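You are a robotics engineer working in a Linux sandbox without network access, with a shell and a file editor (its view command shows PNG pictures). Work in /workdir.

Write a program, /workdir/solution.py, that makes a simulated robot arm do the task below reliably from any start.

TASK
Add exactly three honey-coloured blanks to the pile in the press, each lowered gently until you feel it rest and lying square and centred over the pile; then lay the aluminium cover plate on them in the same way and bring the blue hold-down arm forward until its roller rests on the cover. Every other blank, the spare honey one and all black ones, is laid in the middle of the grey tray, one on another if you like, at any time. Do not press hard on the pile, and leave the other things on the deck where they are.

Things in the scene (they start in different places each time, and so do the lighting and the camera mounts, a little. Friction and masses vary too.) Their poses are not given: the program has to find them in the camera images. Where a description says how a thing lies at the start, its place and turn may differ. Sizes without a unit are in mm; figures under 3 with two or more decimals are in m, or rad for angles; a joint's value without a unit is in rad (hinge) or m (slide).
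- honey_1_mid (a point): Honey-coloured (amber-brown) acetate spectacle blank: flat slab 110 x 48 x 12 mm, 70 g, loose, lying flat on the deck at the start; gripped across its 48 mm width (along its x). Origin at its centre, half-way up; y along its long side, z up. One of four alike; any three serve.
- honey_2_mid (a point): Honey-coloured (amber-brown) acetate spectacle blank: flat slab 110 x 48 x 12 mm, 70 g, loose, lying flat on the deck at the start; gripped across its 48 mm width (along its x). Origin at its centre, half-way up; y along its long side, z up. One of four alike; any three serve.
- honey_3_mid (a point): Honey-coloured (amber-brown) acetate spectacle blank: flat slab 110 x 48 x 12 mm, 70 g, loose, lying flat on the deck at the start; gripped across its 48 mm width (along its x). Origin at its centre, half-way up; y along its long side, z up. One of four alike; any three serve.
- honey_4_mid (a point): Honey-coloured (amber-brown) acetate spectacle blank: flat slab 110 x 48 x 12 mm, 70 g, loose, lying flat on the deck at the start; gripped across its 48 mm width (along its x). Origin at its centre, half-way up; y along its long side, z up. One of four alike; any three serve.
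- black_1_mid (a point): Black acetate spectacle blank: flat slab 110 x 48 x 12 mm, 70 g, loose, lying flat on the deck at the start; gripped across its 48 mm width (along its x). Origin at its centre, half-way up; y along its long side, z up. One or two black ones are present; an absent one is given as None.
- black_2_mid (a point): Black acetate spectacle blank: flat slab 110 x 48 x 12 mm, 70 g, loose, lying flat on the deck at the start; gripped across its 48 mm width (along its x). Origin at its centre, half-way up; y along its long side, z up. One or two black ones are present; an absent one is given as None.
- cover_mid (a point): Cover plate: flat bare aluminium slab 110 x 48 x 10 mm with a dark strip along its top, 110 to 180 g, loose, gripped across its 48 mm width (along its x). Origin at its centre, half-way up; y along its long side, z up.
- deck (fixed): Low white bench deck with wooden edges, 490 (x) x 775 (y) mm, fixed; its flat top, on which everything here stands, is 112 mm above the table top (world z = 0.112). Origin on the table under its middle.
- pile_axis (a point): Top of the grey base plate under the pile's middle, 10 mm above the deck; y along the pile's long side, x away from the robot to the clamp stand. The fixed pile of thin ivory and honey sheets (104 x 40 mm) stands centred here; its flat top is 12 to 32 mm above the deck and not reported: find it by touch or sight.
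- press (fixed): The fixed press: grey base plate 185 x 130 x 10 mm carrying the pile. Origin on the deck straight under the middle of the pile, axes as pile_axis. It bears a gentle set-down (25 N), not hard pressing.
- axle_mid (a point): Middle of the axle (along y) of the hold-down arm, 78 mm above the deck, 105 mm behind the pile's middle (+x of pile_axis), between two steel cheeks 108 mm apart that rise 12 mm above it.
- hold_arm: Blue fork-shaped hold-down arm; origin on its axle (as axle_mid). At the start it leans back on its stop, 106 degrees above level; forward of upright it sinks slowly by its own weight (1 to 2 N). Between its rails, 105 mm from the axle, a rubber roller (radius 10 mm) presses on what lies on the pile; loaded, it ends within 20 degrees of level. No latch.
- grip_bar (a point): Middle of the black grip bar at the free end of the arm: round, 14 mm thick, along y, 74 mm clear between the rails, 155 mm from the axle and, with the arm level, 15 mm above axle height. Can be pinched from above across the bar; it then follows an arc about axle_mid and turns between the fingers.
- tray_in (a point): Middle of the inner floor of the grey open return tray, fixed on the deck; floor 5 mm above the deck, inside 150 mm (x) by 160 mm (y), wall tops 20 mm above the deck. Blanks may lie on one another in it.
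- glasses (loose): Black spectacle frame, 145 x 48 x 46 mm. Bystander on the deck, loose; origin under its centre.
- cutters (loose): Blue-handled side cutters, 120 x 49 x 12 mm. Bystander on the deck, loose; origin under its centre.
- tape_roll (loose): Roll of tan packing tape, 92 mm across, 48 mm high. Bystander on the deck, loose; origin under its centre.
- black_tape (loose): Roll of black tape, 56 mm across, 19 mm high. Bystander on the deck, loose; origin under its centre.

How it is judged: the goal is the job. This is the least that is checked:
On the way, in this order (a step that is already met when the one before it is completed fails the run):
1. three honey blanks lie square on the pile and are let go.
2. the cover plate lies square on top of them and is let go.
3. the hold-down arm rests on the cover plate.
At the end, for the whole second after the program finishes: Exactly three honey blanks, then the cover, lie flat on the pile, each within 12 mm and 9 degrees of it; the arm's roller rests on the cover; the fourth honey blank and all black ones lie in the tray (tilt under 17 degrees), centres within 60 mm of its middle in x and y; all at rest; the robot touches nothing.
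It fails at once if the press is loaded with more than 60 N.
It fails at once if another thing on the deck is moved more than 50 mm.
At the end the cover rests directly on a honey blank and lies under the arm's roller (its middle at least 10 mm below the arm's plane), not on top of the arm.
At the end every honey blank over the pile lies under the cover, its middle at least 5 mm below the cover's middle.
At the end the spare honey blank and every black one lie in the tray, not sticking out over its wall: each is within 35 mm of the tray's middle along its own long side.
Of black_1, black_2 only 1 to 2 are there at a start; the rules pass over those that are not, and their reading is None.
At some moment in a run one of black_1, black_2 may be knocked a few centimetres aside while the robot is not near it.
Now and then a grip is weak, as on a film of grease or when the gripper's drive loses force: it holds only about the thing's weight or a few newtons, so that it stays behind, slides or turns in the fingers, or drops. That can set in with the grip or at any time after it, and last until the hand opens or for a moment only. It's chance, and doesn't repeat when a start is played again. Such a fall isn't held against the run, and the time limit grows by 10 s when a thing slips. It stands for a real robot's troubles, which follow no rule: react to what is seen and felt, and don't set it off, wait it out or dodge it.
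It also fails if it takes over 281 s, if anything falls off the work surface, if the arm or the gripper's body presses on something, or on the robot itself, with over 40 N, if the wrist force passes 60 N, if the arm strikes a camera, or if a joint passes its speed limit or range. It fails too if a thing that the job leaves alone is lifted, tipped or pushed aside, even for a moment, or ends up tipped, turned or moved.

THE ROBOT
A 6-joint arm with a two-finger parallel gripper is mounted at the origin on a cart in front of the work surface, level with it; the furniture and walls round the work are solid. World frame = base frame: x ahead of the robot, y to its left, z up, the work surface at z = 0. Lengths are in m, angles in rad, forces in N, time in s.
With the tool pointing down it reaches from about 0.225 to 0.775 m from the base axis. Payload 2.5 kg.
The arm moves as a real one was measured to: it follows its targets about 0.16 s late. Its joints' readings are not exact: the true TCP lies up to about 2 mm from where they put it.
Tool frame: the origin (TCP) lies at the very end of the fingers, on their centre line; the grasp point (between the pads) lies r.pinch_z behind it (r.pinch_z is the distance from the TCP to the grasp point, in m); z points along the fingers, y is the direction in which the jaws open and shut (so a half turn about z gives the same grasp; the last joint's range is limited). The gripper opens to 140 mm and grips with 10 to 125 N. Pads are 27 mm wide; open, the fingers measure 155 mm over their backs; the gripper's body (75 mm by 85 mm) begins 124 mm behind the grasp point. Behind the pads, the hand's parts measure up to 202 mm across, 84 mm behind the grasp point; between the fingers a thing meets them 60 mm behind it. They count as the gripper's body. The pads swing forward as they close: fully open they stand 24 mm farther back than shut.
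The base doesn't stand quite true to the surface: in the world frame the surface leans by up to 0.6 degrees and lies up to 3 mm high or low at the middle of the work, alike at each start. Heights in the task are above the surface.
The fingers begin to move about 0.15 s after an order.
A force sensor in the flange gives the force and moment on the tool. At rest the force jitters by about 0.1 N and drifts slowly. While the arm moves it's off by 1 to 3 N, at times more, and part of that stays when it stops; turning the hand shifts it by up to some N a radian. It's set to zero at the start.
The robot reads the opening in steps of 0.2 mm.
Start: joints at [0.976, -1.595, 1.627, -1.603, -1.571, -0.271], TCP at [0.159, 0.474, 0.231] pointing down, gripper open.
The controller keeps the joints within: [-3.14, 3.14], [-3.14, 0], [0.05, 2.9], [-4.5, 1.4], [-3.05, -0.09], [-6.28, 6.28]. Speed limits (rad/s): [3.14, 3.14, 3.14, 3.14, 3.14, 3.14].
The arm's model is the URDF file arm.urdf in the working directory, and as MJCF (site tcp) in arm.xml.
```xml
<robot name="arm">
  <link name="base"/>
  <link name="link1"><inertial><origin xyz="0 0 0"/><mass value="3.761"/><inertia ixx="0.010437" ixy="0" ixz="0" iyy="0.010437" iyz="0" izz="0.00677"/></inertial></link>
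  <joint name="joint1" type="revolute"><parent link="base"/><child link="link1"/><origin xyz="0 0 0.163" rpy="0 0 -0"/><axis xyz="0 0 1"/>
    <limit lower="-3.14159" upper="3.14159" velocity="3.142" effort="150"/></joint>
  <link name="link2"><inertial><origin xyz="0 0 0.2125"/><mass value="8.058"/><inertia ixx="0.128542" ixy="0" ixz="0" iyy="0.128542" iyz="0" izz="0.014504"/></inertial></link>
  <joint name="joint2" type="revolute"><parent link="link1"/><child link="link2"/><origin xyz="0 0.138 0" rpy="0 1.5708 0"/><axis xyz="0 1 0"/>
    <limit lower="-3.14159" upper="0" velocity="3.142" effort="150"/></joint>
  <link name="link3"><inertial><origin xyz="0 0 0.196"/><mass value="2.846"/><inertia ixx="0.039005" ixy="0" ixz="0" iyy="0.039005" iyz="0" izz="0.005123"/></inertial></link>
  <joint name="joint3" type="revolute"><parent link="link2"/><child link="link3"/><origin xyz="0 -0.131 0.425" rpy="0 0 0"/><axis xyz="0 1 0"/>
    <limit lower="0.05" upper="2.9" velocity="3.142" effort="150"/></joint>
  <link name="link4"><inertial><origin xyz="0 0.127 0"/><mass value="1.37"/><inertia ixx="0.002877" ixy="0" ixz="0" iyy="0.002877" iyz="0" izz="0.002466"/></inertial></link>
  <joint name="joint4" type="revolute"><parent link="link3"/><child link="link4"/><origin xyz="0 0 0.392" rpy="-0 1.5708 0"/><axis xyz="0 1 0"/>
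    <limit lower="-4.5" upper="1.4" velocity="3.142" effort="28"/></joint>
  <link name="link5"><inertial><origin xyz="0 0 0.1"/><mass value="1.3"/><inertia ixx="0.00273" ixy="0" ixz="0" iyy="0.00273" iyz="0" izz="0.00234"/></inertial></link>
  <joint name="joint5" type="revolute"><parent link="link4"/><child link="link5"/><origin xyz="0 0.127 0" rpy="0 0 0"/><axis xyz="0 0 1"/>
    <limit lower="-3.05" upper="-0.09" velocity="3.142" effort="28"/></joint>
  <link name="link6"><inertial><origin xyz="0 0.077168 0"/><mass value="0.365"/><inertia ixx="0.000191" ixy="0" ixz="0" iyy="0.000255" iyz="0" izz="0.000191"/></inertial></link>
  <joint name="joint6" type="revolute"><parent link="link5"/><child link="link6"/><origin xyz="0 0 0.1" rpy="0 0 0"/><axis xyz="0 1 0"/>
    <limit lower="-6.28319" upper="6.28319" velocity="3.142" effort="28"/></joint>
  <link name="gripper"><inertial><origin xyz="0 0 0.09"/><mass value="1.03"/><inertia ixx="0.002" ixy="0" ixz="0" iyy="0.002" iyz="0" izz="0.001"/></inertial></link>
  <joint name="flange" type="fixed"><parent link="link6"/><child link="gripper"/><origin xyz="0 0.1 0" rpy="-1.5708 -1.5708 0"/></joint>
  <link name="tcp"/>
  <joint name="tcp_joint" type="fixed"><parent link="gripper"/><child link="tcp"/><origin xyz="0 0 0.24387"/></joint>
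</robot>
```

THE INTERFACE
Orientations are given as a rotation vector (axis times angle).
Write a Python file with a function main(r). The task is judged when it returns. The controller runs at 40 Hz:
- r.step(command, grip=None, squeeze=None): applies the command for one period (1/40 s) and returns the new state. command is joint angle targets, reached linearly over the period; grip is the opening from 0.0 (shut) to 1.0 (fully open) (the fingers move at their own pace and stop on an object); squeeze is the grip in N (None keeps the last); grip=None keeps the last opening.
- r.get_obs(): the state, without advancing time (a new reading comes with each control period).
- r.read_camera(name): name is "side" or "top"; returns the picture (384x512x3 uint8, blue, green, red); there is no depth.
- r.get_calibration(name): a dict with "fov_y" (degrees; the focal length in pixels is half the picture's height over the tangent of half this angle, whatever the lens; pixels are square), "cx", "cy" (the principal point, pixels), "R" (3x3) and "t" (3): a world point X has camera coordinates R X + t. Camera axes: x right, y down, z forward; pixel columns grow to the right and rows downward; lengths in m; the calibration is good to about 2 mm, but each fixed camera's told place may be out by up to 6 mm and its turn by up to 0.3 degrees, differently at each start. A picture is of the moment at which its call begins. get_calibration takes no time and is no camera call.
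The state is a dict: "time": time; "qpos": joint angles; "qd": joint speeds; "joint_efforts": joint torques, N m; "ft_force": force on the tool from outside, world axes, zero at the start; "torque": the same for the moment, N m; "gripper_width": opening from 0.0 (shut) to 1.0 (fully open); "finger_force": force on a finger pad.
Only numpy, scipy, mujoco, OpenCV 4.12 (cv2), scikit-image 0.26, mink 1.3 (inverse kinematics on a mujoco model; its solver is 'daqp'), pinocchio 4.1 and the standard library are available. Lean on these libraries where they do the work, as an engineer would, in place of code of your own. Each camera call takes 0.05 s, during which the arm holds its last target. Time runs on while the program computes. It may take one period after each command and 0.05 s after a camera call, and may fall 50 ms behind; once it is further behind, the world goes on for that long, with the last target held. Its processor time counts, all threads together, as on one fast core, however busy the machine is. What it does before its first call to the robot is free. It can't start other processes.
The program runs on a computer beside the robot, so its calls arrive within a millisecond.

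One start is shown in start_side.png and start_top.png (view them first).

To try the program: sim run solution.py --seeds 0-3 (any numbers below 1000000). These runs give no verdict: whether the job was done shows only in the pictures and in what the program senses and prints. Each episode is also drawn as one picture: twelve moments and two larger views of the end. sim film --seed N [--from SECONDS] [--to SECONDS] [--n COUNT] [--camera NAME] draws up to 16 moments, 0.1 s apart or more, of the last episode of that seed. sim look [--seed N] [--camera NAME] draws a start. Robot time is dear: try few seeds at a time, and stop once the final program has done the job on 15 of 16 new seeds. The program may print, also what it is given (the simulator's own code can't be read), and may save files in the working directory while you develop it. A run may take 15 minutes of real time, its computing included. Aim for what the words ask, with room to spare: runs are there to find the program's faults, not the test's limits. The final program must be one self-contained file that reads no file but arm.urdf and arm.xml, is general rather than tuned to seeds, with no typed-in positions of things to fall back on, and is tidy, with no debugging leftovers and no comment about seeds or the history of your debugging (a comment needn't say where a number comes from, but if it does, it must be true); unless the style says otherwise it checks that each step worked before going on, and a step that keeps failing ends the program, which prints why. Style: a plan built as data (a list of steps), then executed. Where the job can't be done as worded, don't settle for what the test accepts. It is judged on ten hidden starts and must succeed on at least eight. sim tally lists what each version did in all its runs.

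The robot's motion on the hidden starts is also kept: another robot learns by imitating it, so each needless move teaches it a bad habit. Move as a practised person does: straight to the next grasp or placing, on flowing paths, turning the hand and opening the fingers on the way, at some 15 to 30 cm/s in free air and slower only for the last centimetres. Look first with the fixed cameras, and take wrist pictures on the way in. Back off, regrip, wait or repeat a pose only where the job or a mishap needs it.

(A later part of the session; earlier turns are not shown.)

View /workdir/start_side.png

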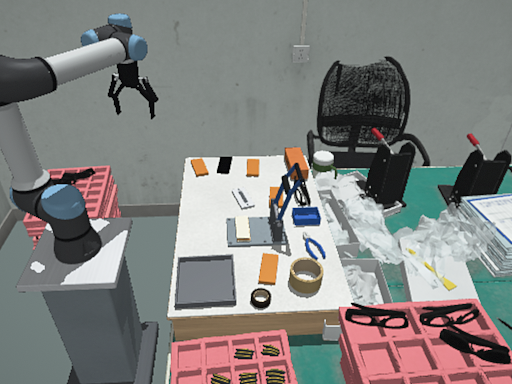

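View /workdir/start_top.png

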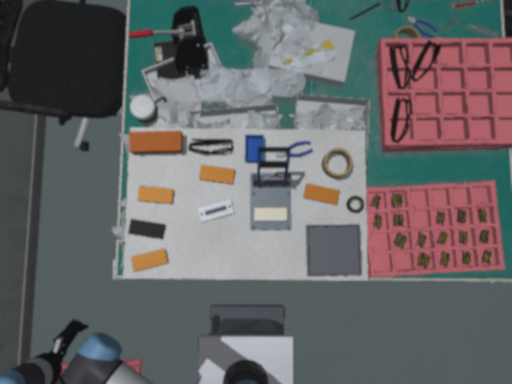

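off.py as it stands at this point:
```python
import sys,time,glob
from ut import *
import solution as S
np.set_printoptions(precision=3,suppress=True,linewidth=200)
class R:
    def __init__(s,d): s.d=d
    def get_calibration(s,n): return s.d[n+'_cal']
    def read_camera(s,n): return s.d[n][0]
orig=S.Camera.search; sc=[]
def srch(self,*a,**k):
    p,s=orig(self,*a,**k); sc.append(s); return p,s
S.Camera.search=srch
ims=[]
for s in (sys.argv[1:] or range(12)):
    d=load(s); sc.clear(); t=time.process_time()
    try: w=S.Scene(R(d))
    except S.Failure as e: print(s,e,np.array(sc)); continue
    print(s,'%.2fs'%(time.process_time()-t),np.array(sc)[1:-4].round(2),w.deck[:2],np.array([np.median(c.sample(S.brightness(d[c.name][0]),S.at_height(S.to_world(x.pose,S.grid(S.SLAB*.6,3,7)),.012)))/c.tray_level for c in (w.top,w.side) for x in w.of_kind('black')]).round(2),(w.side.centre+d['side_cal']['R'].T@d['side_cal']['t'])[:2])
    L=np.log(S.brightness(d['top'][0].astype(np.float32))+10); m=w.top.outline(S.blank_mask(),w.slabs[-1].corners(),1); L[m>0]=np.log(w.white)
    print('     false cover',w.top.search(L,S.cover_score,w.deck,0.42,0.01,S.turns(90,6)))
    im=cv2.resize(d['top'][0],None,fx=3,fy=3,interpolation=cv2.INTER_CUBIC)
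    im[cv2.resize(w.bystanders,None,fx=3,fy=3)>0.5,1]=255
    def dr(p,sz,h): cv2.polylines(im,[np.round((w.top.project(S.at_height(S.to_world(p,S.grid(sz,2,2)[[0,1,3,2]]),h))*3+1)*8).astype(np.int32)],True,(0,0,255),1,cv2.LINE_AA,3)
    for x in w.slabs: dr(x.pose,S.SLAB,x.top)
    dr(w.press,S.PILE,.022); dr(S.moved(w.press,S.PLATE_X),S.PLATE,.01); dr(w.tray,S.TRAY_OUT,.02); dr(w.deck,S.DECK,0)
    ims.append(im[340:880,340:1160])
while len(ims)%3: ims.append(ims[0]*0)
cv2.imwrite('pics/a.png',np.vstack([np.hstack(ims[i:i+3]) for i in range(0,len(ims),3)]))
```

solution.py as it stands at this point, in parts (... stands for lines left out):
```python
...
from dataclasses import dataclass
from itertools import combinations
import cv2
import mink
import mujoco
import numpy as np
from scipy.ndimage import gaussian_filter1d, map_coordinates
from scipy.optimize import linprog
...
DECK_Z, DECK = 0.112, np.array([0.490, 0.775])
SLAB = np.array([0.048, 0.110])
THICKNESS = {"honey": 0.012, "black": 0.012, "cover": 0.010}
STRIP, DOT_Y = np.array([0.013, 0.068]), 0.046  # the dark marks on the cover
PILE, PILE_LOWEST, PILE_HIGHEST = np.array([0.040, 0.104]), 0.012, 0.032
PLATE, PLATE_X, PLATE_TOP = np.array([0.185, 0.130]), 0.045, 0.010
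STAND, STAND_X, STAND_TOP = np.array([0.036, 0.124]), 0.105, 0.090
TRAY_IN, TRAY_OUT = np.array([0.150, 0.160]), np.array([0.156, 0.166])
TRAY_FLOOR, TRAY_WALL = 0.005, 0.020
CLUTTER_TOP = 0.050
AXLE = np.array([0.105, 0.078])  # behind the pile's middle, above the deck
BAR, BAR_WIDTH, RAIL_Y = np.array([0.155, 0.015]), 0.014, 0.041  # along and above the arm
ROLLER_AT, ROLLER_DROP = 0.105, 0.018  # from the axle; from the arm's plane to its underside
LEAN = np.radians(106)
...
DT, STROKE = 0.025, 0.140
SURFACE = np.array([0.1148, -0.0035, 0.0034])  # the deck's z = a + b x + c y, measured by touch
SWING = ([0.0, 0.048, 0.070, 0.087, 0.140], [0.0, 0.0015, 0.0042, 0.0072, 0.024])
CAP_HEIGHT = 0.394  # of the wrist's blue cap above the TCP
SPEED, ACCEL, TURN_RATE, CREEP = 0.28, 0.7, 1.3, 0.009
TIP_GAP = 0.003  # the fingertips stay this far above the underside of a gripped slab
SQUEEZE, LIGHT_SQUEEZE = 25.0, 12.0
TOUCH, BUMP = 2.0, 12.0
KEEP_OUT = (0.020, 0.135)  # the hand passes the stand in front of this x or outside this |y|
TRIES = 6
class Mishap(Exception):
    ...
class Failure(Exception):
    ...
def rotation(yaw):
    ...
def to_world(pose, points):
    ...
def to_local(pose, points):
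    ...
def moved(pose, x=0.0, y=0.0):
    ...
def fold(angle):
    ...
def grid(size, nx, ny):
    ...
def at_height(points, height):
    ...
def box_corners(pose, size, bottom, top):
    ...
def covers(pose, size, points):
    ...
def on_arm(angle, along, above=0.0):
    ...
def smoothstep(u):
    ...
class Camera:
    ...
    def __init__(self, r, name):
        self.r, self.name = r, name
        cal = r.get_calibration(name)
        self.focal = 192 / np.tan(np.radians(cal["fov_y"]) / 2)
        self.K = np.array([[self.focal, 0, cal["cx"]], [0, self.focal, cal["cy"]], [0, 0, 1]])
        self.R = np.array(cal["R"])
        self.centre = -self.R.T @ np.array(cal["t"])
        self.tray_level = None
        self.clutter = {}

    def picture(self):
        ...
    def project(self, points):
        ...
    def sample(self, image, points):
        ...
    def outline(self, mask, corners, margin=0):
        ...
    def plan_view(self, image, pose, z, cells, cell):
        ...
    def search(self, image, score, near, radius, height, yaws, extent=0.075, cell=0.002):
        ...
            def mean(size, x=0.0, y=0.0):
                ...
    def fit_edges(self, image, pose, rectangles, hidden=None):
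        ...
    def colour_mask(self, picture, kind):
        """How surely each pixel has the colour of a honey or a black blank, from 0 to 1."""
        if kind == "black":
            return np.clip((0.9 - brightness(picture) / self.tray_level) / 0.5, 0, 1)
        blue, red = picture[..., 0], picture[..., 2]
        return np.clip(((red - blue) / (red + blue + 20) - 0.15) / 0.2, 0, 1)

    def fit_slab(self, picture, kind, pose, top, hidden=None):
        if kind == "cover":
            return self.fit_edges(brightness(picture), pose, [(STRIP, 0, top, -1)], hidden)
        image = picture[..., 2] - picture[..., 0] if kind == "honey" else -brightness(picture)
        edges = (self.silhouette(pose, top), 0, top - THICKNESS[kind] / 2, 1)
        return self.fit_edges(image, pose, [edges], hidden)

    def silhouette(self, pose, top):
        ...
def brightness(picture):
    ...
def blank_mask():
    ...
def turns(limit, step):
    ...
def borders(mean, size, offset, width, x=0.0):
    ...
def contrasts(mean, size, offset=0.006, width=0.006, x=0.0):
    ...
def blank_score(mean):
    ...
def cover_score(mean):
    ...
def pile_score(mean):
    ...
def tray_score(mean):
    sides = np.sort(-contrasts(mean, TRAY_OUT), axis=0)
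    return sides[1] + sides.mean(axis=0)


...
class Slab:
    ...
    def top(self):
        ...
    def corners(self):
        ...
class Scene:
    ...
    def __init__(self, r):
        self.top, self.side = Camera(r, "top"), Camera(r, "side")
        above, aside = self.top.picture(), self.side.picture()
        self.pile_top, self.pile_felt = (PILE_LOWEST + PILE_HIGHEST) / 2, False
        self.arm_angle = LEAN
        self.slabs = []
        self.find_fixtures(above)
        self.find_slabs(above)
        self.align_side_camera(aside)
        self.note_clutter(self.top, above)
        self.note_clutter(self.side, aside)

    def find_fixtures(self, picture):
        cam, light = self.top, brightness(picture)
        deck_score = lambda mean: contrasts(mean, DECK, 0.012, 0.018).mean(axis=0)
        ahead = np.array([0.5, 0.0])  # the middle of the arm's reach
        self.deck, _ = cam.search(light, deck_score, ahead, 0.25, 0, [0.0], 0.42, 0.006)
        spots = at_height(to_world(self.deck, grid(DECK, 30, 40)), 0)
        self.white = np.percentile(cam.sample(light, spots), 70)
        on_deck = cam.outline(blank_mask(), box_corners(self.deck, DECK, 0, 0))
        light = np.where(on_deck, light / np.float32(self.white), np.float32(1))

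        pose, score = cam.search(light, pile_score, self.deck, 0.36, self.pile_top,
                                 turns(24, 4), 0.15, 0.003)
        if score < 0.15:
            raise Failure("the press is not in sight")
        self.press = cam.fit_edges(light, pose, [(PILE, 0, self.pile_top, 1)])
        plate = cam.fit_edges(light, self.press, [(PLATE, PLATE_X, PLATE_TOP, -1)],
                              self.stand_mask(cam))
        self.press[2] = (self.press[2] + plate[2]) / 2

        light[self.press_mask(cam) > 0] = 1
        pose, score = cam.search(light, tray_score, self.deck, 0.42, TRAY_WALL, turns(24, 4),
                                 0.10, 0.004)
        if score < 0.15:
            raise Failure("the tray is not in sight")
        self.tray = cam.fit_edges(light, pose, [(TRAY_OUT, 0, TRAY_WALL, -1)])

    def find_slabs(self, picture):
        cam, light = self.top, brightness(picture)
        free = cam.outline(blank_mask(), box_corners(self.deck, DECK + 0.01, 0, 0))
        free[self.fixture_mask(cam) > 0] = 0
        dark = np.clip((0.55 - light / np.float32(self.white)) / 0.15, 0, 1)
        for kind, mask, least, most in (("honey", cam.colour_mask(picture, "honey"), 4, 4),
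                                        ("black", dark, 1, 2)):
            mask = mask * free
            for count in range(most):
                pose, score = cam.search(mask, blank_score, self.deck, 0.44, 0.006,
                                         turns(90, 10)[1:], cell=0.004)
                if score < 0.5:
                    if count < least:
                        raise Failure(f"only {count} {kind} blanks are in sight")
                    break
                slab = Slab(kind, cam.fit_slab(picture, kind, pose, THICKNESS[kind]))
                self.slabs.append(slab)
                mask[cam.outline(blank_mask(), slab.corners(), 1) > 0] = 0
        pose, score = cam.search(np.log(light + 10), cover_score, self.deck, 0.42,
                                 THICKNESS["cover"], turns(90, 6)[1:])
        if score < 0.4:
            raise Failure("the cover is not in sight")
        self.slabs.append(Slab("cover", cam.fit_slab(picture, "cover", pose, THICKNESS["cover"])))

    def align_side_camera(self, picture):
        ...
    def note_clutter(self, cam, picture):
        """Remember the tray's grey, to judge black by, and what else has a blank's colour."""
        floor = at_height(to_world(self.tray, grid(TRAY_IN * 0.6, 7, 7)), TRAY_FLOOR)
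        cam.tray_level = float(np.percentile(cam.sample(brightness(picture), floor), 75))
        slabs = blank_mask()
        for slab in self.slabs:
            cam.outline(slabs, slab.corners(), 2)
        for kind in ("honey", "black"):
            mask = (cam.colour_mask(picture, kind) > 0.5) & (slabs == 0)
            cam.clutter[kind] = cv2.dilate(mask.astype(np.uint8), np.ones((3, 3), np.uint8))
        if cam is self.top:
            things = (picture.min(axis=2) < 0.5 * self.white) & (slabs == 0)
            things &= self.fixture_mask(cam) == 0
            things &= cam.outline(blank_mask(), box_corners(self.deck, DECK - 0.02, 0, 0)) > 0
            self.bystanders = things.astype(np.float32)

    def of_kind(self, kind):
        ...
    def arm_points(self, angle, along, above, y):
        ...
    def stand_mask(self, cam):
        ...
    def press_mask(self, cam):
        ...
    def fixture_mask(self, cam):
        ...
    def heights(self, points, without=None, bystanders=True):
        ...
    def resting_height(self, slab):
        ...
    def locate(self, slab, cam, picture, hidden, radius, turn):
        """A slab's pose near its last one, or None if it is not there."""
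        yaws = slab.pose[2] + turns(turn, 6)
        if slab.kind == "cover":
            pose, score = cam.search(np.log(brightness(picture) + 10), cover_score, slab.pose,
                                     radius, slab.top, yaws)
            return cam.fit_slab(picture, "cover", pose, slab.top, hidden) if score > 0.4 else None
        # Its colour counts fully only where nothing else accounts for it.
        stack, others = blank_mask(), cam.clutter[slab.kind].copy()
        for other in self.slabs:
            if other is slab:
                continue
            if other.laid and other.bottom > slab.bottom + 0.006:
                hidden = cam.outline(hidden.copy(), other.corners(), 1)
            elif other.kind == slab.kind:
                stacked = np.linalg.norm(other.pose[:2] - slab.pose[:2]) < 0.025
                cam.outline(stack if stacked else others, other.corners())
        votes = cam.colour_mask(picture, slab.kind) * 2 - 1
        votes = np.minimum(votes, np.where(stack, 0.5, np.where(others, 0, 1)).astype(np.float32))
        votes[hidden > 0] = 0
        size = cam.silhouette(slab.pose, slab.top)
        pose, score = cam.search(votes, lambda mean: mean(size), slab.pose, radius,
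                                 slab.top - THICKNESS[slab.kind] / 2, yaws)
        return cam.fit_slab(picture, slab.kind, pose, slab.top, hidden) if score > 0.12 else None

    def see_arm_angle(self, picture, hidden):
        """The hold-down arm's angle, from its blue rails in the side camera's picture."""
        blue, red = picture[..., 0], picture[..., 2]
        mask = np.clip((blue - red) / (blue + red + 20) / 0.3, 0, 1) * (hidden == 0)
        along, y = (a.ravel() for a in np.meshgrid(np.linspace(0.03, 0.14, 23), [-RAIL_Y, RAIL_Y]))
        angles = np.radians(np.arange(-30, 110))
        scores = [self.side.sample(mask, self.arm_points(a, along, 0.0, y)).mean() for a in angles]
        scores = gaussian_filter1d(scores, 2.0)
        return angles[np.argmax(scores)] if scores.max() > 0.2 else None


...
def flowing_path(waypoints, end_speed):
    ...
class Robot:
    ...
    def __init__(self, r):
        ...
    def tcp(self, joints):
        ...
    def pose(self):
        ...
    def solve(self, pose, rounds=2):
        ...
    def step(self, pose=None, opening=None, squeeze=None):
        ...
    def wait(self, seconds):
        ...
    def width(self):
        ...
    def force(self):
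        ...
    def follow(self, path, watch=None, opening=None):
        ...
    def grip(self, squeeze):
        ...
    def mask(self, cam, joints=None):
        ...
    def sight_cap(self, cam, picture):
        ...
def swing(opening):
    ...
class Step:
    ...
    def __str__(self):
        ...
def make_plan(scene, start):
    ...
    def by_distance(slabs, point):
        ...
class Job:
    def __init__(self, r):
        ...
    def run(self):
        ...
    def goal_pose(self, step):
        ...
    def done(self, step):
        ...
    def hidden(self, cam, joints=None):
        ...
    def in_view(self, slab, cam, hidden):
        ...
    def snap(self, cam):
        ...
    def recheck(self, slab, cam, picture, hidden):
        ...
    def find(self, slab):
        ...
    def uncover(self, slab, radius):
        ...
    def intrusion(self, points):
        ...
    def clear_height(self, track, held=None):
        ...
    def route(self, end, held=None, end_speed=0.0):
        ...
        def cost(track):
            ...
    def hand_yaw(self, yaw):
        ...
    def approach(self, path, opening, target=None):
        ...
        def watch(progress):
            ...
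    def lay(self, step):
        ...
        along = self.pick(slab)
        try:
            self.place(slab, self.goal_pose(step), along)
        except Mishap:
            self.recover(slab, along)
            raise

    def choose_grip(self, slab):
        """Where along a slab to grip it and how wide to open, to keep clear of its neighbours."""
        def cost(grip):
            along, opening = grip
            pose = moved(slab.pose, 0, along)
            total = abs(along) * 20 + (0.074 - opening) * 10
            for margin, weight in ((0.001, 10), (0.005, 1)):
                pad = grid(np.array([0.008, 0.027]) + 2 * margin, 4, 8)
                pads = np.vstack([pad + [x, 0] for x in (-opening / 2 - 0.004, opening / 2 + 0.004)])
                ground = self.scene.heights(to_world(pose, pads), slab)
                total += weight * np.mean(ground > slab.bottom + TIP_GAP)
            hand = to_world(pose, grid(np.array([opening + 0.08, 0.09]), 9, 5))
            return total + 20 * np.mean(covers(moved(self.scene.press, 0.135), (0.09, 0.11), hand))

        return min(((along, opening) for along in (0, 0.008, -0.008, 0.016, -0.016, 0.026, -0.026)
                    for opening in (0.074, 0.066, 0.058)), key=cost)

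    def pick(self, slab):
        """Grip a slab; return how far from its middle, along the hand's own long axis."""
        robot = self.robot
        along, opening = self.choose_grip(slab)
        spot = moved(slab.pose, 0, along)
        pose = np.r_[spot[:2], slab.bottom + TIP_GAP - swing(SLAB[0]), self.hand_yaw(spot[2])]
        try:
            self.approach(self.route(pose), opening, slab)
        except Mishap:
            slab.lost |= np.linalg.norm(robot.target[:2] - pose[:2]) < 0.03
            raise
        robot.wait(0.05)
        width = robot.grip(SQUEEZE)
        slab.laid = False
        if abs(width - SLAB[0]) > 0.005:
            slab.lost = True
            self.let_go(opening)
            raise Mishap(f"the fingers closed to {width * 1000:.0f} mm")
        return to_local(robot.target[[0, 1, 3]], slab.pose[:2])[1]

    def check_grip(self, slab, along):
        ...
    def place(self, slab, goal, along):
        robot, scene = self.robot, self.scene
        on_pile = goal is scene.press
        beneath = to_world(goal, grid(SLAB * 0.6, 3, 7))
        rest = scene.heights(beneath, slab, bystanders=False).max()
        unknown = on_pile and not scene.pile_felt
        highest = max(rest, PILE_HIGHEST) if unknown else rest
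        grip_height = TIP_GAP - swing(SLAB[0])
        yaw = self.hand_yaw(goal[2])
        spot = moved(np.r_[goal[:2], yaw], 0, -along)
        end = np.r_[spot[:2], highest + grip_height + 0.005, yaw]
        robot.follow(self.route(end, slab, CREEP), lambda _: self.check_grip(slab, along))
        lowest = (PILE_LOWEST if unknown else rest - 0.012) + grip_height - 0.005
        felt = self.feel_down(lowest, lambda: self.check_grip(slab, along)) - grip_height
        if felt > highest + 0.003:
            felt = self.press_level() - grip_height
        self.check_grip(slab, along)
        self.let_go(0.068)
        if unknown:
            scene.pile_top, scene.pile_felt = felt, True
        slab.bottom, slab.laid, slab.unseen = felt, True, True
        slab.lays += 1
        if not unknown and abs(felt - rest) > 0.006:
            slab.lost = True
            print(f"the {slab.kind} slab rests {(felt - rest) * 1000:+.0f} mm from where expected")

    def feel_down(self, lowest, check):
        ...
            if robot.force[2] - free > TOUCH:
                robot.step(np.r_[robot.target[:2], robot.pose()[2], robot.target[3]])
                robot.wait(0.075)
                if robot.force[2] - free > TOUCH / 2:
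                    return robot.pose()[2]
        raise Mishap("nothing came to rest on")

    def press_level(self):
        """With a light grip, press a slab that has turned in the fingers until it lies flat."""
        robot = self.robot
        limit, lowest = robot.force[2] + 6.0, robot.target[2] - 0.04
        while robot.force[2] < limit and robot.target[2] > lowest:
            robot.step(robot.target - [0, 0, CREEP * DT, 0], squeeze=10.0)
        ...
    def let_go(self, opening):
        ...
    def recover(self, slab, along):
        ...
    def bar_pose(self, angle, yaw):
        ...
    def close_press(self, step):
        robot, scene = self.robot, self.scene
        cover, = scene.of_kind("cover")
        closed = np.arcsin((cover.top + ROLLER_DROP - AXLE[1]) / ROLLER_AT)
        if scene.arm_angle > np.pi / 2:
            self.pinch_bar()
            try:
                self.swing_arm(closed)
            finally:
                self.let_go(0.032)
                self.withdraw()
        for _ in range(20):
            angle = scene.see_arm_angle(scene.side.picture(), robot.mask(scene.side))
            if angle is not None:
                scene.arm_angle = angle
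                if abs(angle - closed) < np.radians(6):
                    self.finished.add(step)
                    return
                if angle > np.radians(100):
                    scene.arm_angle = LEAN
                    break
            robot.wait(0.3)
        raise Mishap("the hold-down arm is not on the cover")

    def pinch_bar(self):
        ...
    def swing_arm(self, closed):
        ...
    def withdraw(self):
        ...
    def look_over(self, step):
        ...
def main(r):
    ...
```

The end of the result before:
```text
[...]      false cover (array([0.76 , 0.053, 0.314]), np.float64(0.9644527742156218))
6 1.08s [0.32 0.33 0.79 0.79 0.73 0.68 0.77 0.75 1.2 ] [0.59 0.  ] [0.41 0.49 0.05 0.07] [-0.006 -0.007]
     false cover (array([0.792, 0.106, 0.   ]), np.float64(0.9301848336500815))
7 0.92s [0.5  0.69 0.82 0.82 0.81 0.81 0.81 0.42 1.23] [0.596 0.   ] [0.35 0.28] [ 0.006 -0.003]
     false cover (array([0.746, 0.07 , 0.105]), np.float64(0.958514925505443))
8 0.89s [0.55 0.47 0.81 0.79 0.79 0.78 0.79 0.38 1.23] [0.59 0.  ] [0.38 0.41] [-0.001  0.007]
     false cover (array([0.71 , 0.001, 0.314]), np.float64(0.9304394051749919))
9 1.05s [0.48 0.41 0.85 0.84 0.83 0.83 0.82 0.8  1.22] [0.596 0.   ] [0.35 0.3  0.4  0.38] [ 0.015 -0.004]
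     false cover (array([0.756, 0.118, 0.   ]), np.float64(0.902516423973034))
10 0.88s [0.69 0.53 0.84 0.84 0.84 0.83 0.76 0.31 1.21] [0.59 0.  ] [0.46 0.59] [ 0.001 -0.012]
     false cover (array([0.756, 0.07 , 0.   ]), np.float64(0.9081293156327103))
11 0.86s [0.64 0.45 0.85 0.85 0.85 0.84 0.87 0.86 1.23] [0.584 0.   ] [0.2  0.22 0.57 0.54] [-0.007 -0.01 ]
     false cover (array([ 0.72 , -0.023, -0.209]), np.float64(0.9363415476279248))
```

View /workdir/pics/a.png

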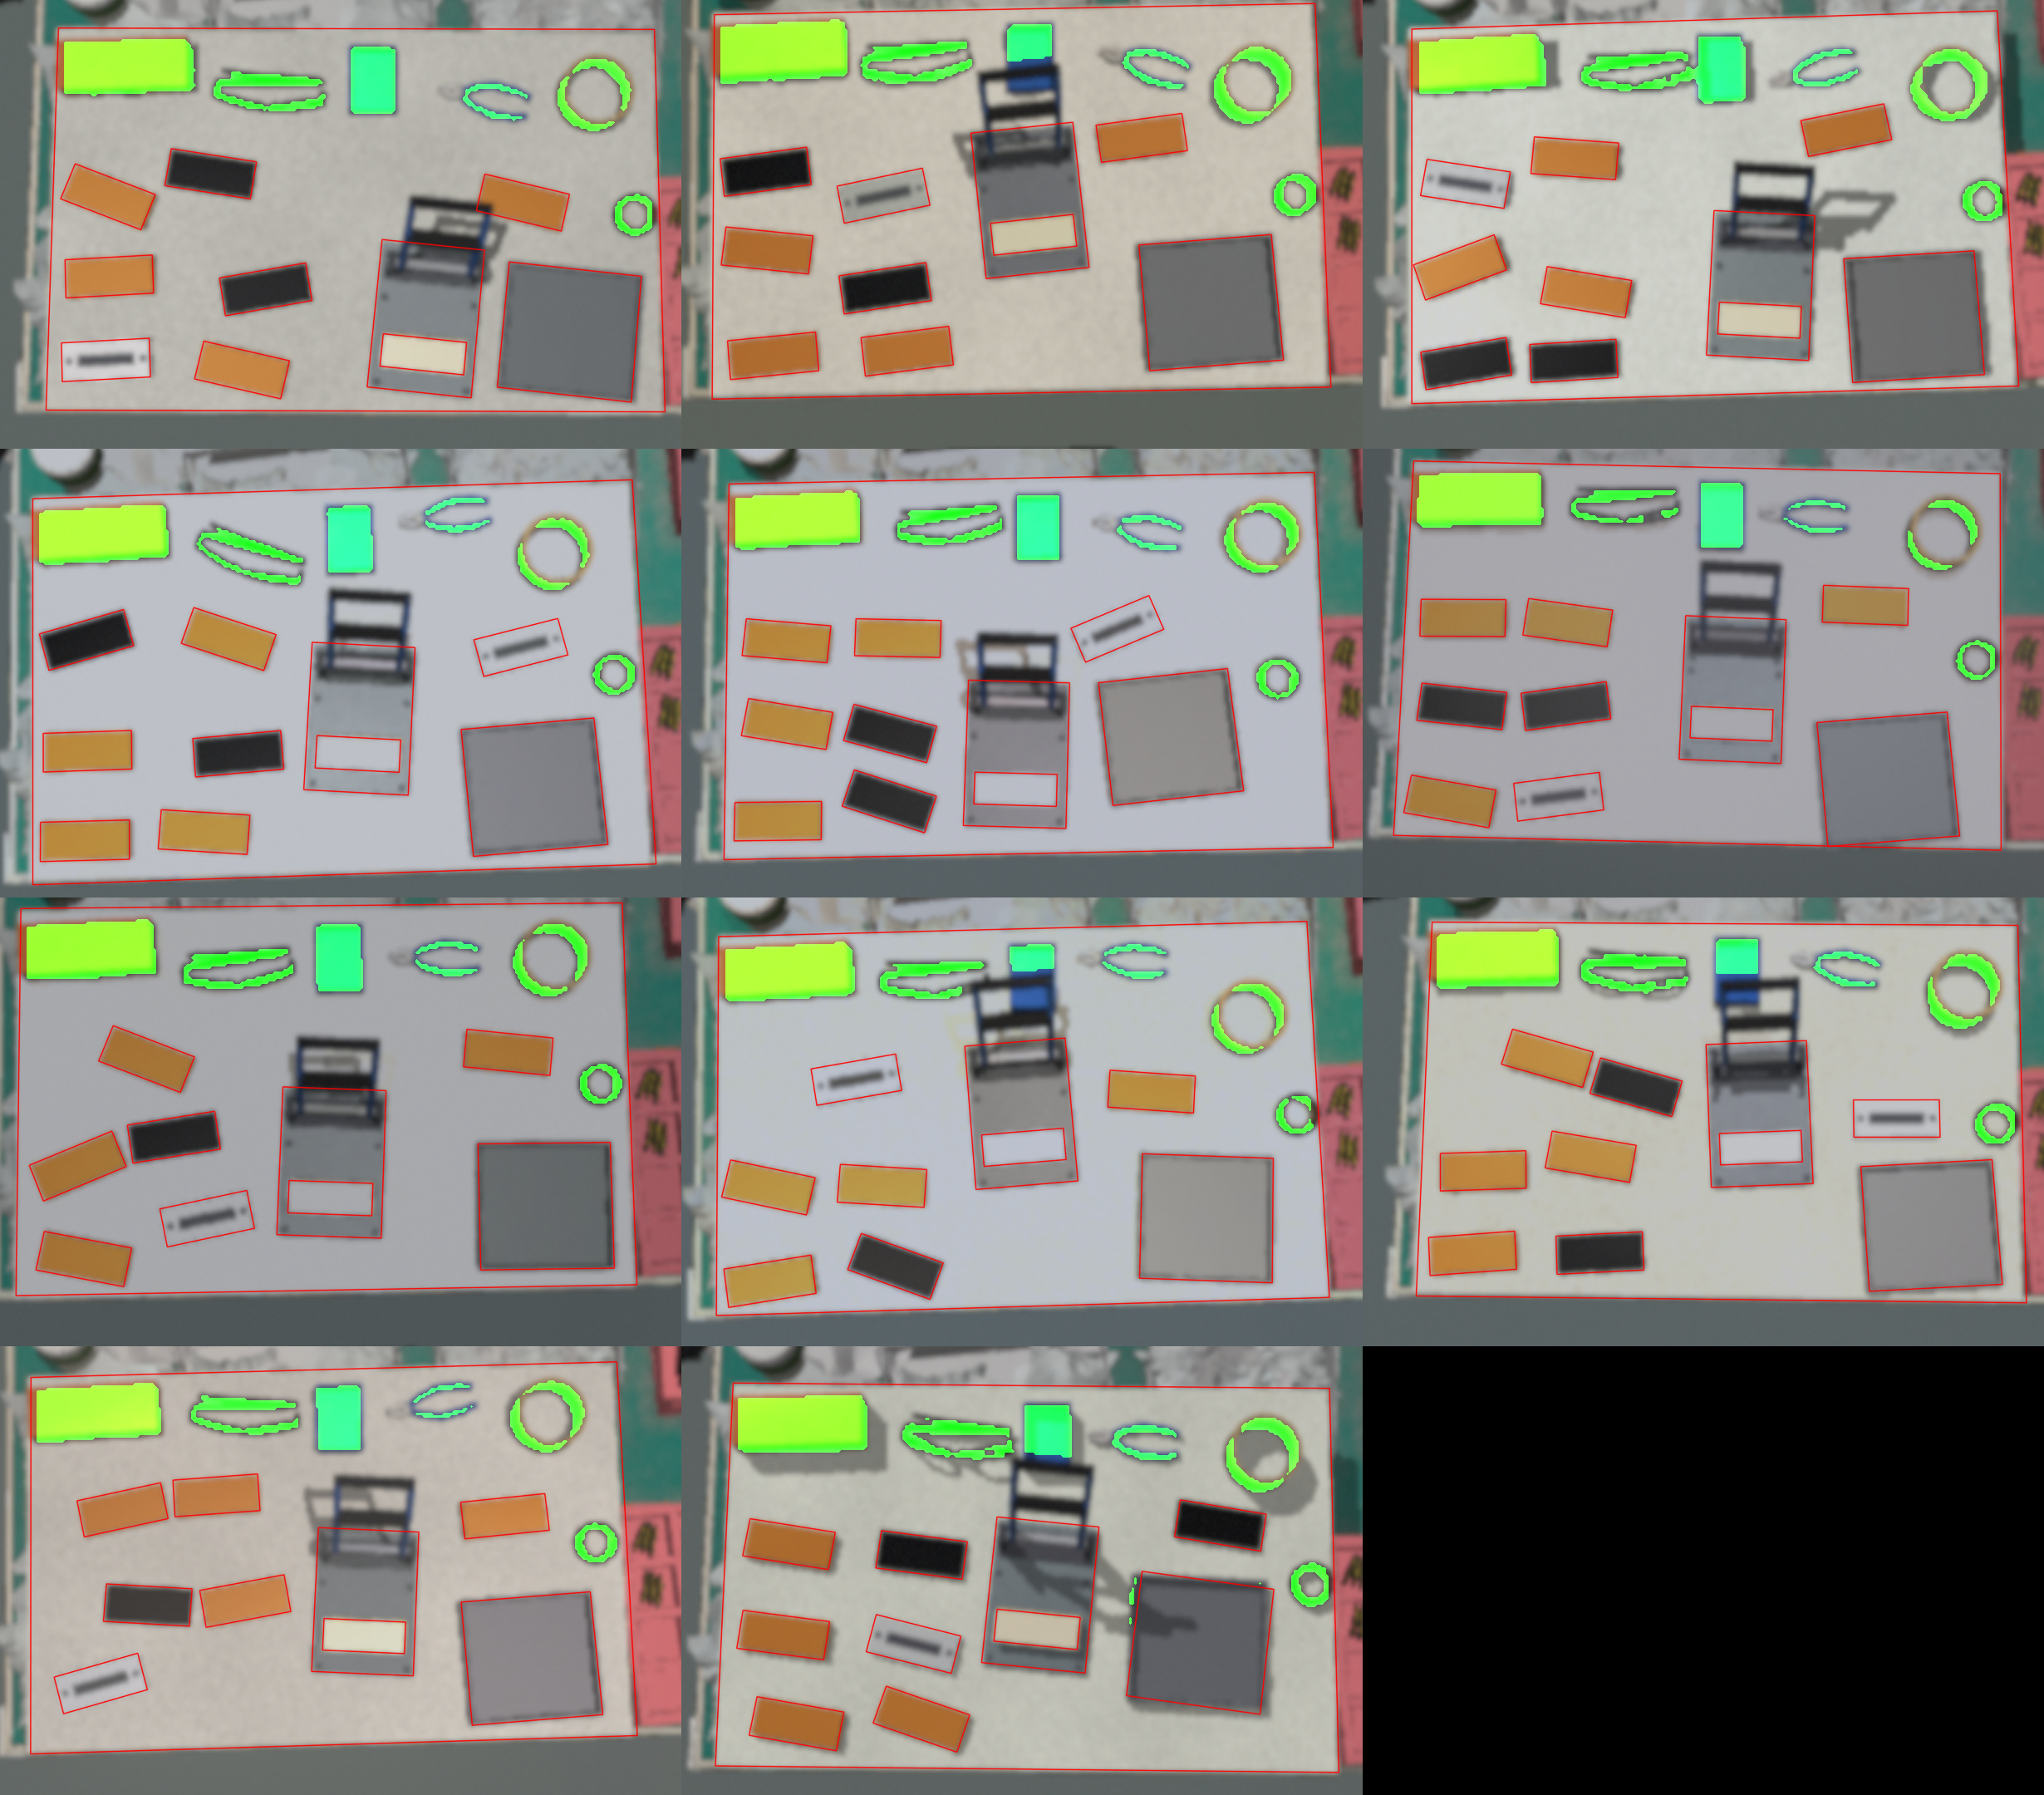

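```bash
cd /workdir; python3 - <<'E'
s=open('solution.py').read()
s=s.replace('''    sides = np.sort(-contrasts(mean, TRAY_OUT), axis=0)
    return sides[1] + sides.mean(axis=0)
''','''    floor = np.array([mean(TRAY_IN / 3, x, y) for x, y in grid(TRAY_IN * 2 / 3, 3, 3)])
    return 1 - floor.max(axis=0) - contrasts(mean, TRAY_OUT, 0.008, 0.012).mean(axis=0)
''')
s=s.replace('''        light[self.press_mask(cam) > 0] = 1
''','''        light = np.where(self.press_mask(cam), np.float32(1), np.maximum(light, np.float32(0.5)))
''')
s=s.replace('''    def fit_slab(self''','''    def cover_image(self, picture):
        """Log brightness, with black things longer than the cover's strip blotted out."""
        light = brightness(picture)
        black = (light < 0.5 * self.tray_level).astype(np.uint8)
        _, labels, stats, _ = cv2.connectedComponentsWithStats(black)
        long = stats[:, 2:4].max(axis=1) > 30
        long[0] = False
        light[cv2.dilate(long[labels].astype(np.uint8), np.ones((3, 3), np.uint8)) > 0] = 0
        return np.log(light + 10)

    def fit_slab(self''')
s=s.replace("cam.search(np.log(light + 10), cover_score","cam.search(cam.cover_image(picture), cover_score")
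s=s.replace("cam.search(np.log(brightness(picture) + 10), cover_score","cam.search(cam.cover_image(picture), cover_score")
s=s.replace('''        """Remember the tray's grey, to judge black by, and what else has a blank's colour."""
        floor = at_height(to_world(self.tray, grid(TRAY_IN * 0.6, 7, 7)), TRAY_FLOOR)
        cam.tray_level = float(np.percentile(cam.sample(brightness(picture), floor), 75))
''','''        """Remember what else has the colour of a blank, and where the bystanders are."""
''')
s=s.replace('''        self.find_slabs(above)
''','''        floor = at_height(to_world(self.tray, grid(TRAY_IN * 0.6, 7, 7)), TRAY_FLOOR)
        for cam, picture in ((self.top, above), (self.side, aside)):
            cam.tray_level = float(np.percentile(cam.sample(brightness(picture), floor), 75))
        self.find_slabs(above)
''')
s=s.replace("self.tray_level = None","self.tray_level = None  # the tray's brightness, against which black is judged")
open('solution.py','w').write(s)
s=open('off.py').read()
s=s.replace("np.log(S.brightness(d['top'][0].astype(np.float32))+10)","w.top.cover_image(d['top'][0].astype(np.float32))").replace("print('     false cover',","print('  tray',w.tray,'   false cover',")
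open('off.py','w').write(s)
E
python3 off.py
cat > tail.py <<'E'


# ---- development logging
import pickle as _pk, time as _tm
_main = main
class _Spy:
    def __init__(s, r): s.r = r; s.log = []; s.pics = []; s.pinch_z = r.pinch_z; s.job=None
    def step(s, c, grip=None, squeeze=None):
        grip = _inject(s, grip)
        o = s.r.step(c, grip, squeeze)
        rb = s.job.robot
        old = rb.obs; rb.obs = o; p = rb.pose(); rb.obs = old
        s.log.append(np.r_[o['time'], rb.target, p, o['ft_force'], o['torque'], o['gripper_width'] * 140, o['finger_force']]); return o
    def get_obs(s): return s.r.get_obs()
    def get_calibration(s, n): return s.r.get_calibration(n)
    def read_camera(s, n):
        o = s.r.get_obs(); im = s.r.read_camera(n); s.pics.append((n, o, im)); return im
def _inject(s, grip): return grip
def _t(): return '%6.2f' % _SP.r.get_obs()['time']
def _wrap(cls, name, fmt):
    f = getattr(cls, name)
    def g(self, *a, **k):
        out = f(self, *a, **k); m = fmt(self, a, out)
        if m: print(_t(), name, m)
        return out
    setattr(cls, name, g)
def _mm(p): return '(%.1f %.1f %.1fd)' % (p[0] * 1e3, p[1] * 1e3, np.degrees(fold(p[2])))
_wrap(Scene, 'locate', lambda s, a, o: '%s %s %s r%.2f ' % (a[0].kind, 'laid' if a[0].laid else '', a[1].name, a[4]) + ('NONE' if o is None else _mm(o - a[0].pose)))
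_wrap(Job, 'place', lambda s, a, o: '%s bottom %.1f along %.1f off %s' % (a[0].kind, a[0].bottom * 1e3, a[2] * 1e3, (s.robot.offset * 1e3).round(1)))
_wrap(Job, 'choose_grip', lambda s, a, o: None if o == (0, 0.074) else str(o))
_wrap(Job, 'press_level', lambda s, a, o: '%.4f' % o)
_wrap(Job, 'swing_arm', lambda s, a, o: 'expected %.1f got %.1f' % (np.degrees(a[0]), np.degrees(s.scene.arm_angle)))
_wrap(Scene, 'see_arm_angle', lambda s, a, o: str(o and round(np.degrees(o))))
def main(r):
    global _SP
    _SP = sp = _Spy(r); tag = _tm.time_ns() % 10 ** 9
    init = Job.__init__
    def i2(self, r): sp.job = self; init(self, r)
    Job.__init__ = i2
    try:
        _main(sp)
    finally:
        j = sp.job
        print('tag', tag, 'sightings', ' '.join('%.1f,%.1f' % tuple(x * 1e3) for x in j.sightings))
        print('final', [(st.slab.kind, _mm(st.slab.pose - j.goal_pose(st)), 'UNSEEN' * st.slab.unseen) for st in j.plan if st.slab])
        sp.read_camera('top'); sp.read_camera('side')
        _pk.dump(dict(log=np.array(sp.log), pics=sp.pics, top_cal=r.get_calibration('top'), side_cal=r.get_calibration('side'), press=j.scene.press, tray=j.scene.tray, ctop=j.scene.slabs[-1].top), open('data/run_%d.pkl' % tag, 'wb'))
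E
cat solution.py tail.py > dev.py; sim run dev.py --seeds 0-1
```

```text
0 0.81s [0.6  0.7  0.85 0.84 0.84 0.77 0.81 0.8  1.23] [0.596 0.   ] [0.36 0.4  0.11 0.11] [ 0.008 -0.001]
  tray [ 0.45  -0.266 -0.091]    false cover (array([0.738, 0.074, 0.   ]), np.float64(0.9573012756595471))
1 0.77s [0.75 0.83 0.86 0.84 0.84 0.83 0.83 0.81 1.22] [0.584 0.006] [0.2  0.24 0.09 0.08] [-0.008  0.012]
  tray [ 0.448 -0.226  0.056]    false cover (array([0.747, 0.252, 0.105]), np.float64(0.8898379725210256))
2 0.78s [0.63 0.8  0.84 0.84 0.83 0.82 0.8  0.8  1.22] [0.596 0.   ] [0.42 0.36 0.11 0.14] [ 0.003 -0.009]
  tray [ 0.443 -0.264  0.027]    false cover (array([0.759, 0.053, 0.105]), np.float64(0.8864857221738409))
3 0.75s [0.63 0.4  0.85 0.84 0.84 0.83 0.77 0.37 1.2 ] [ 0.59  -0.006] [0.34 0.09] [-0.004 -0.001]
  tray [ 0.438 -0.285 -0.003]    false cover (array([ 0.749,  0.07 , -0.105]), np.float64(0.9862497318877222))
4 0.79s [0.32 0.59 0.81 0.8  0.8  0.79 0.82 0.8  1.23] [0.584 0.   ] [0.23 0.3  0.37 0.42] [-0.    -0.001]
  tray [ 0.44  -0.236  0.056]    false cover (array([ 0.711,  0.079, -0.209]), np.float64(0.9860246577377673))
5 0.79s [0.5  0.53 0.8  0.8  0.79 0.79 0.79 0.79 1.24] [0.59 0.  ] [0.32 0.31 0.07 0.06] [ 0.004 -0.012]
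  tray [ 0.489 -0.183  0.09 ]    false cover (array([0.614, 0.026, 0.   ]), np.float64(0.9364674022518826))
6 0.84s [0.32 0.43 0.79 0.79 0.73 0.68 0.77 0.75 1.2 ] [0.59 0.  ] [0.41 0.49 0.05 0.07] [-0.006 -0.007]
  tray [ 0.432 -0.24   0.101]    false cover (array([0.792, 0.106, 0.   ]), np.float64(0.9301848336500815))
7 0.84s [0.5  0.71 0.82 0.82 0.81 0.81 0.81 0.42 1.23] [0.596 0.   ] [0.35 0.28] [ 0.006 -0.003]
  tray [ 0.452 -0.273 -0.003]    false cover (array([0.746, 0.07 , 0.105]), np.float64(0.9513676069808829))
8 0.93s [0.55 0.46 0.81 0.79 0.79 0.78 0.79 0.38 1.23] [0.59 0.  ] [0.38 0.42] [-0.001  0.007]
  tray [ 0.449 -0.232 -0.066]    false cover (array([0.71 , 0.001, 0.314]), np.float64(0.9304394051749919))
9 0.86s [0.48 0.51 0.85 0.84 0.83 0.83 0.82 0.8  1.22] [0.596 0.   ] [0.35 0.3  0.4  0.38] [ 0.015 -0.004]
  tray [ 0.447 -0.265  0.063]    false cover (array([0.754, 0.334, 0.   ]), np.float64(0.8169800780054446))
10 0.81s [0.69 0.57 0.84 0.84 0.84 0.83 0.76 0.31 1.21] [0.59 0.  ] [0.46 0.59] [ 0.001 -0.012]
  tray [ 0.448 -0.252  0.056]    false cover (array([0.756, 0.07 , 0.   ]), np.float64(0.9081293156327103))
11 0.91s [0.64 0.73 0.85 0.85 0.85 0.84 0.87 0.86 1.23] [0.584 0.   ] [0.2  0.22 0.57 0.54] [-0.007 -0.01 ]
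  tray [ 0.501 -0.219 -0.044]    false cover (array([ 0.72 , -0.023, -0.209]), np.float64(0.9363415476279248))
seed 0: stopped at 53.42 s: the force at the wrist passed 60 N (53.42 s, 0.99 s of it while the program computed)
  peaks (forces smoothed over 0.04 s; joint_speed as a share of its limit): {'wrist_N': 60.39, 'joint_speed': 0.34}
  printed:
      2.44 locate black  top r0.02 (0.0 0.0 -0.0d)
    4.7 s, lay black in the tray: it slipped from the fingers
      6.29 locate black  top r0.07 (1.6 0.5 0.3d)
      6.64 locate black  top r0.02 (-0.0 0.0 0.0d)
     11.74 place black bottom 4.5 along 0.0 off [2.4 3.1]
     11.79 locate black  top r0.02 (-0.0 0.0 0.0d)
     13.04 locate black laid top r0.02 (0.5 1.0 0.5d)
     13.62 locate black  top r0.02 (-0.0 0.0 0.1d)
     18.87 place black bottom 17.3 along 0.0 off [2.  3.3]
     18.92 locate honey  top r0.02 (-0.1 0.4 0.2d)
     18.92 choose_grip (-0.008, 0.074)
     19.97 locate black laid side r0.02 (3.5 -6.1 1.1d)
     23.24 place honey bottom 29.3 along 8.0 off [1.8 3.3]
     23.29 locate honey  top r0.02 (-0.0 0.0 -0.0d)
     24.47 locate honey laid top r0.02 (1.1 0.6 0.6d)
     29.69 place honey bottom 23.1 along 0.0 off [1.6 3.4]
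     29.74 locate honey  top r0.02 (-0.0 0.0 0.0d)
     30.72 locate honey laid top r0.02 (1.4 -0.9 0.8d)
     36.37 place honey bottom 34.0 along 0.0 off [1.6 3.4]
     36.42 locate honey  top r0.02 (-0.0 -0.1 0.0d)
     37.39 locate honey laid top r0.02 (1.6 -0.6 0.5d)
     42.62 place honey bottom 47.2 along 0.0 off [1.6 3.4]
     42.67 locate cover  top r0.02 (0.0 -0.0 -0.0d)
     43.64 locate honey laid top r0.02 (1.4 -1.9 1.1d)
     48.67 place cover bottom 59.2 along 0.0 off [1.6 3.5]
     49.89 locate cover laid side r0.02 NONE
    50.2 s, close the press: a cover slab is not where it should be
     51.67 locate cover laid top r0.07 (-33.8 -22.9 -11.5d)
     51.67 choose_grip (-0.026, 0.074)
    tag 535513659 sightings 1.9,2.7 2.2,2.8 2.1,2.6 1.4,3.6 1.3,3.0 1.6,2.9 1.3,3.6 1.3,3.6 1.2,3.1 1.3,3.1 1.6,3.0 1.4,2.9 1.5,3.0 1.2,3.1 1.3,3.2 1.3,2.9
    final [('black', '(0.6 0.9 0.5d)', ''), ('black', '(0.2 -0.2 0.0d)', ''), ('honey', '(1.3 0.4 0.6d)', ''), ('honey', '(1.7 -1.1 0.8d)', ''), ('honey', '(1.6 -0.7 0.5d)', ''), ('honey', '(1.6 -2.0 1.1d)', ''), ('cover', '(-35.2 -24.3 -14.4d)', '')]
seed 1: stopped at 57.54 s: the force at the wrist passed 60 N (57.54 s, 1.12 s of it while the program computed)
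  peaks (forces smoothed over 0.04 s; joint_speed as a share of its limit): {'wrist_N': 71.94, 'joint_speed': 0.54}
  printed:
      2.27 locate black  top r0.02 (-0.0 0.1 -0.1d)
      6.94 place black bottom 5.3 along 0.0 off [-6.   5.2]
      6.99 locate black  top r0.02 (0.1 -0.0 -0.1d)
      8.09 locate black laid top r0.02 (2.2 1.8 0.7d)
      8.79 locate black  top r0.02 (0.1 -0.0 -0.1d)
     14.14 place black bottom 17.3 along 0.0 off [-6.1  6.7]
     14.19 locate honey  top r0.02 (0.2 0.1 -0.5d)
     15.32 locate black laid side r0.02 (1.1 -5.8 -0.3d)
     18.77 place honey bottom 29.3 along 0.0 off [-6.   7.2]
     18.82 locate honey  top r0.02 (0.1 0.1 -0.2d)
     19.89 locate honey laid top r0.02 (2.0 1.4 0.4d)
     24.97 place honey bottom 23.1 along 0.0 off [-5.9  7.2]
     25.02 locate honey  top r0.02 (0.1 0.5 0.1d)
     25.94 locate honey laid top r0.02 (1.8 0.3 0.3d)
     30.44 place honey bottom 35.2 along 0.0 off [-5.9  7.2]
     30.49 locate honey  top r0.02 (-0.0 0.3 0.4d)
     31.44 locate honey laid top r0.02 (1.6 -0.3 0.7d)
     36.14 place honey bottom 47.2 along 0.0 off [-5.9  6.8]
     36.19 locate cover  top r0.02 (-0.0 0.1 0.0d)
     37.12 locate honey laid top r0.02 (1.5 -0.3 0.7d)
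     41.02 place cover bottom 59.2 along 0.0 off [-5.9  6.8]
     42.24 locate cover laid side r0.02 NONE
    42.5 s, close the press: a cover slab is not where it should be
     43.94 locate cover laid top r0.07 (-29.5 1.8 -0.0d)
    45.9 s, lay cover in the press: bumped into something
     47.62 locate cover laid top r0.07 (1.7 -10.7 0.7d)
    49.3 s, lay cover in the press: bumped into something
     50.99 locate cover laid top r0.07 (0.1 8.1 0.1d)
    52.6 s, lay cover in the press: bumped into something
     54.32 locate cover laid top r0.07 NONE
     55.54 locate cover laid top r0.20 (178.4 13.1 -12.0d)
     55.54 choose_grip (0.026, 0.074)
    tag 488730175 sightings -5.2,4.5 -4.8,7.9 -5.3,6.3 -5.3,5.4 -4.8,7.9 -4.8,7.8 -5.1,6.2 -5.1,5.9 -5.5,5.4 -5.0,5.9 -5.4,5.3 -5.0,5.9 -5.5,5.4 -4.9,5.8 -5.2,5.0 -5.2,5.1 -5.2,5.1 -5.2,4.9
    final [('black', '(2.4 1.6 0.7d)', ''), ('black', '(0.1 -0.1 0.0d)', ''), ('honey', '(2.1 1.3 0.4d)', ''), ('honey', '(2.0 0.2 0.3d)', ''), ('honey', '(1.8 -0.3 0.7d)', ''), ('honey', '(1.7 -0.4 0.7d)', ''), ('cover', '(151.5 11.7 -11.2d)', '')]
seed 0 drawn, picture: /workdir/pics/film_15_0.png
seed 1 drawn, picture: /workdir/pics/film_15_1.png
2 run
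```

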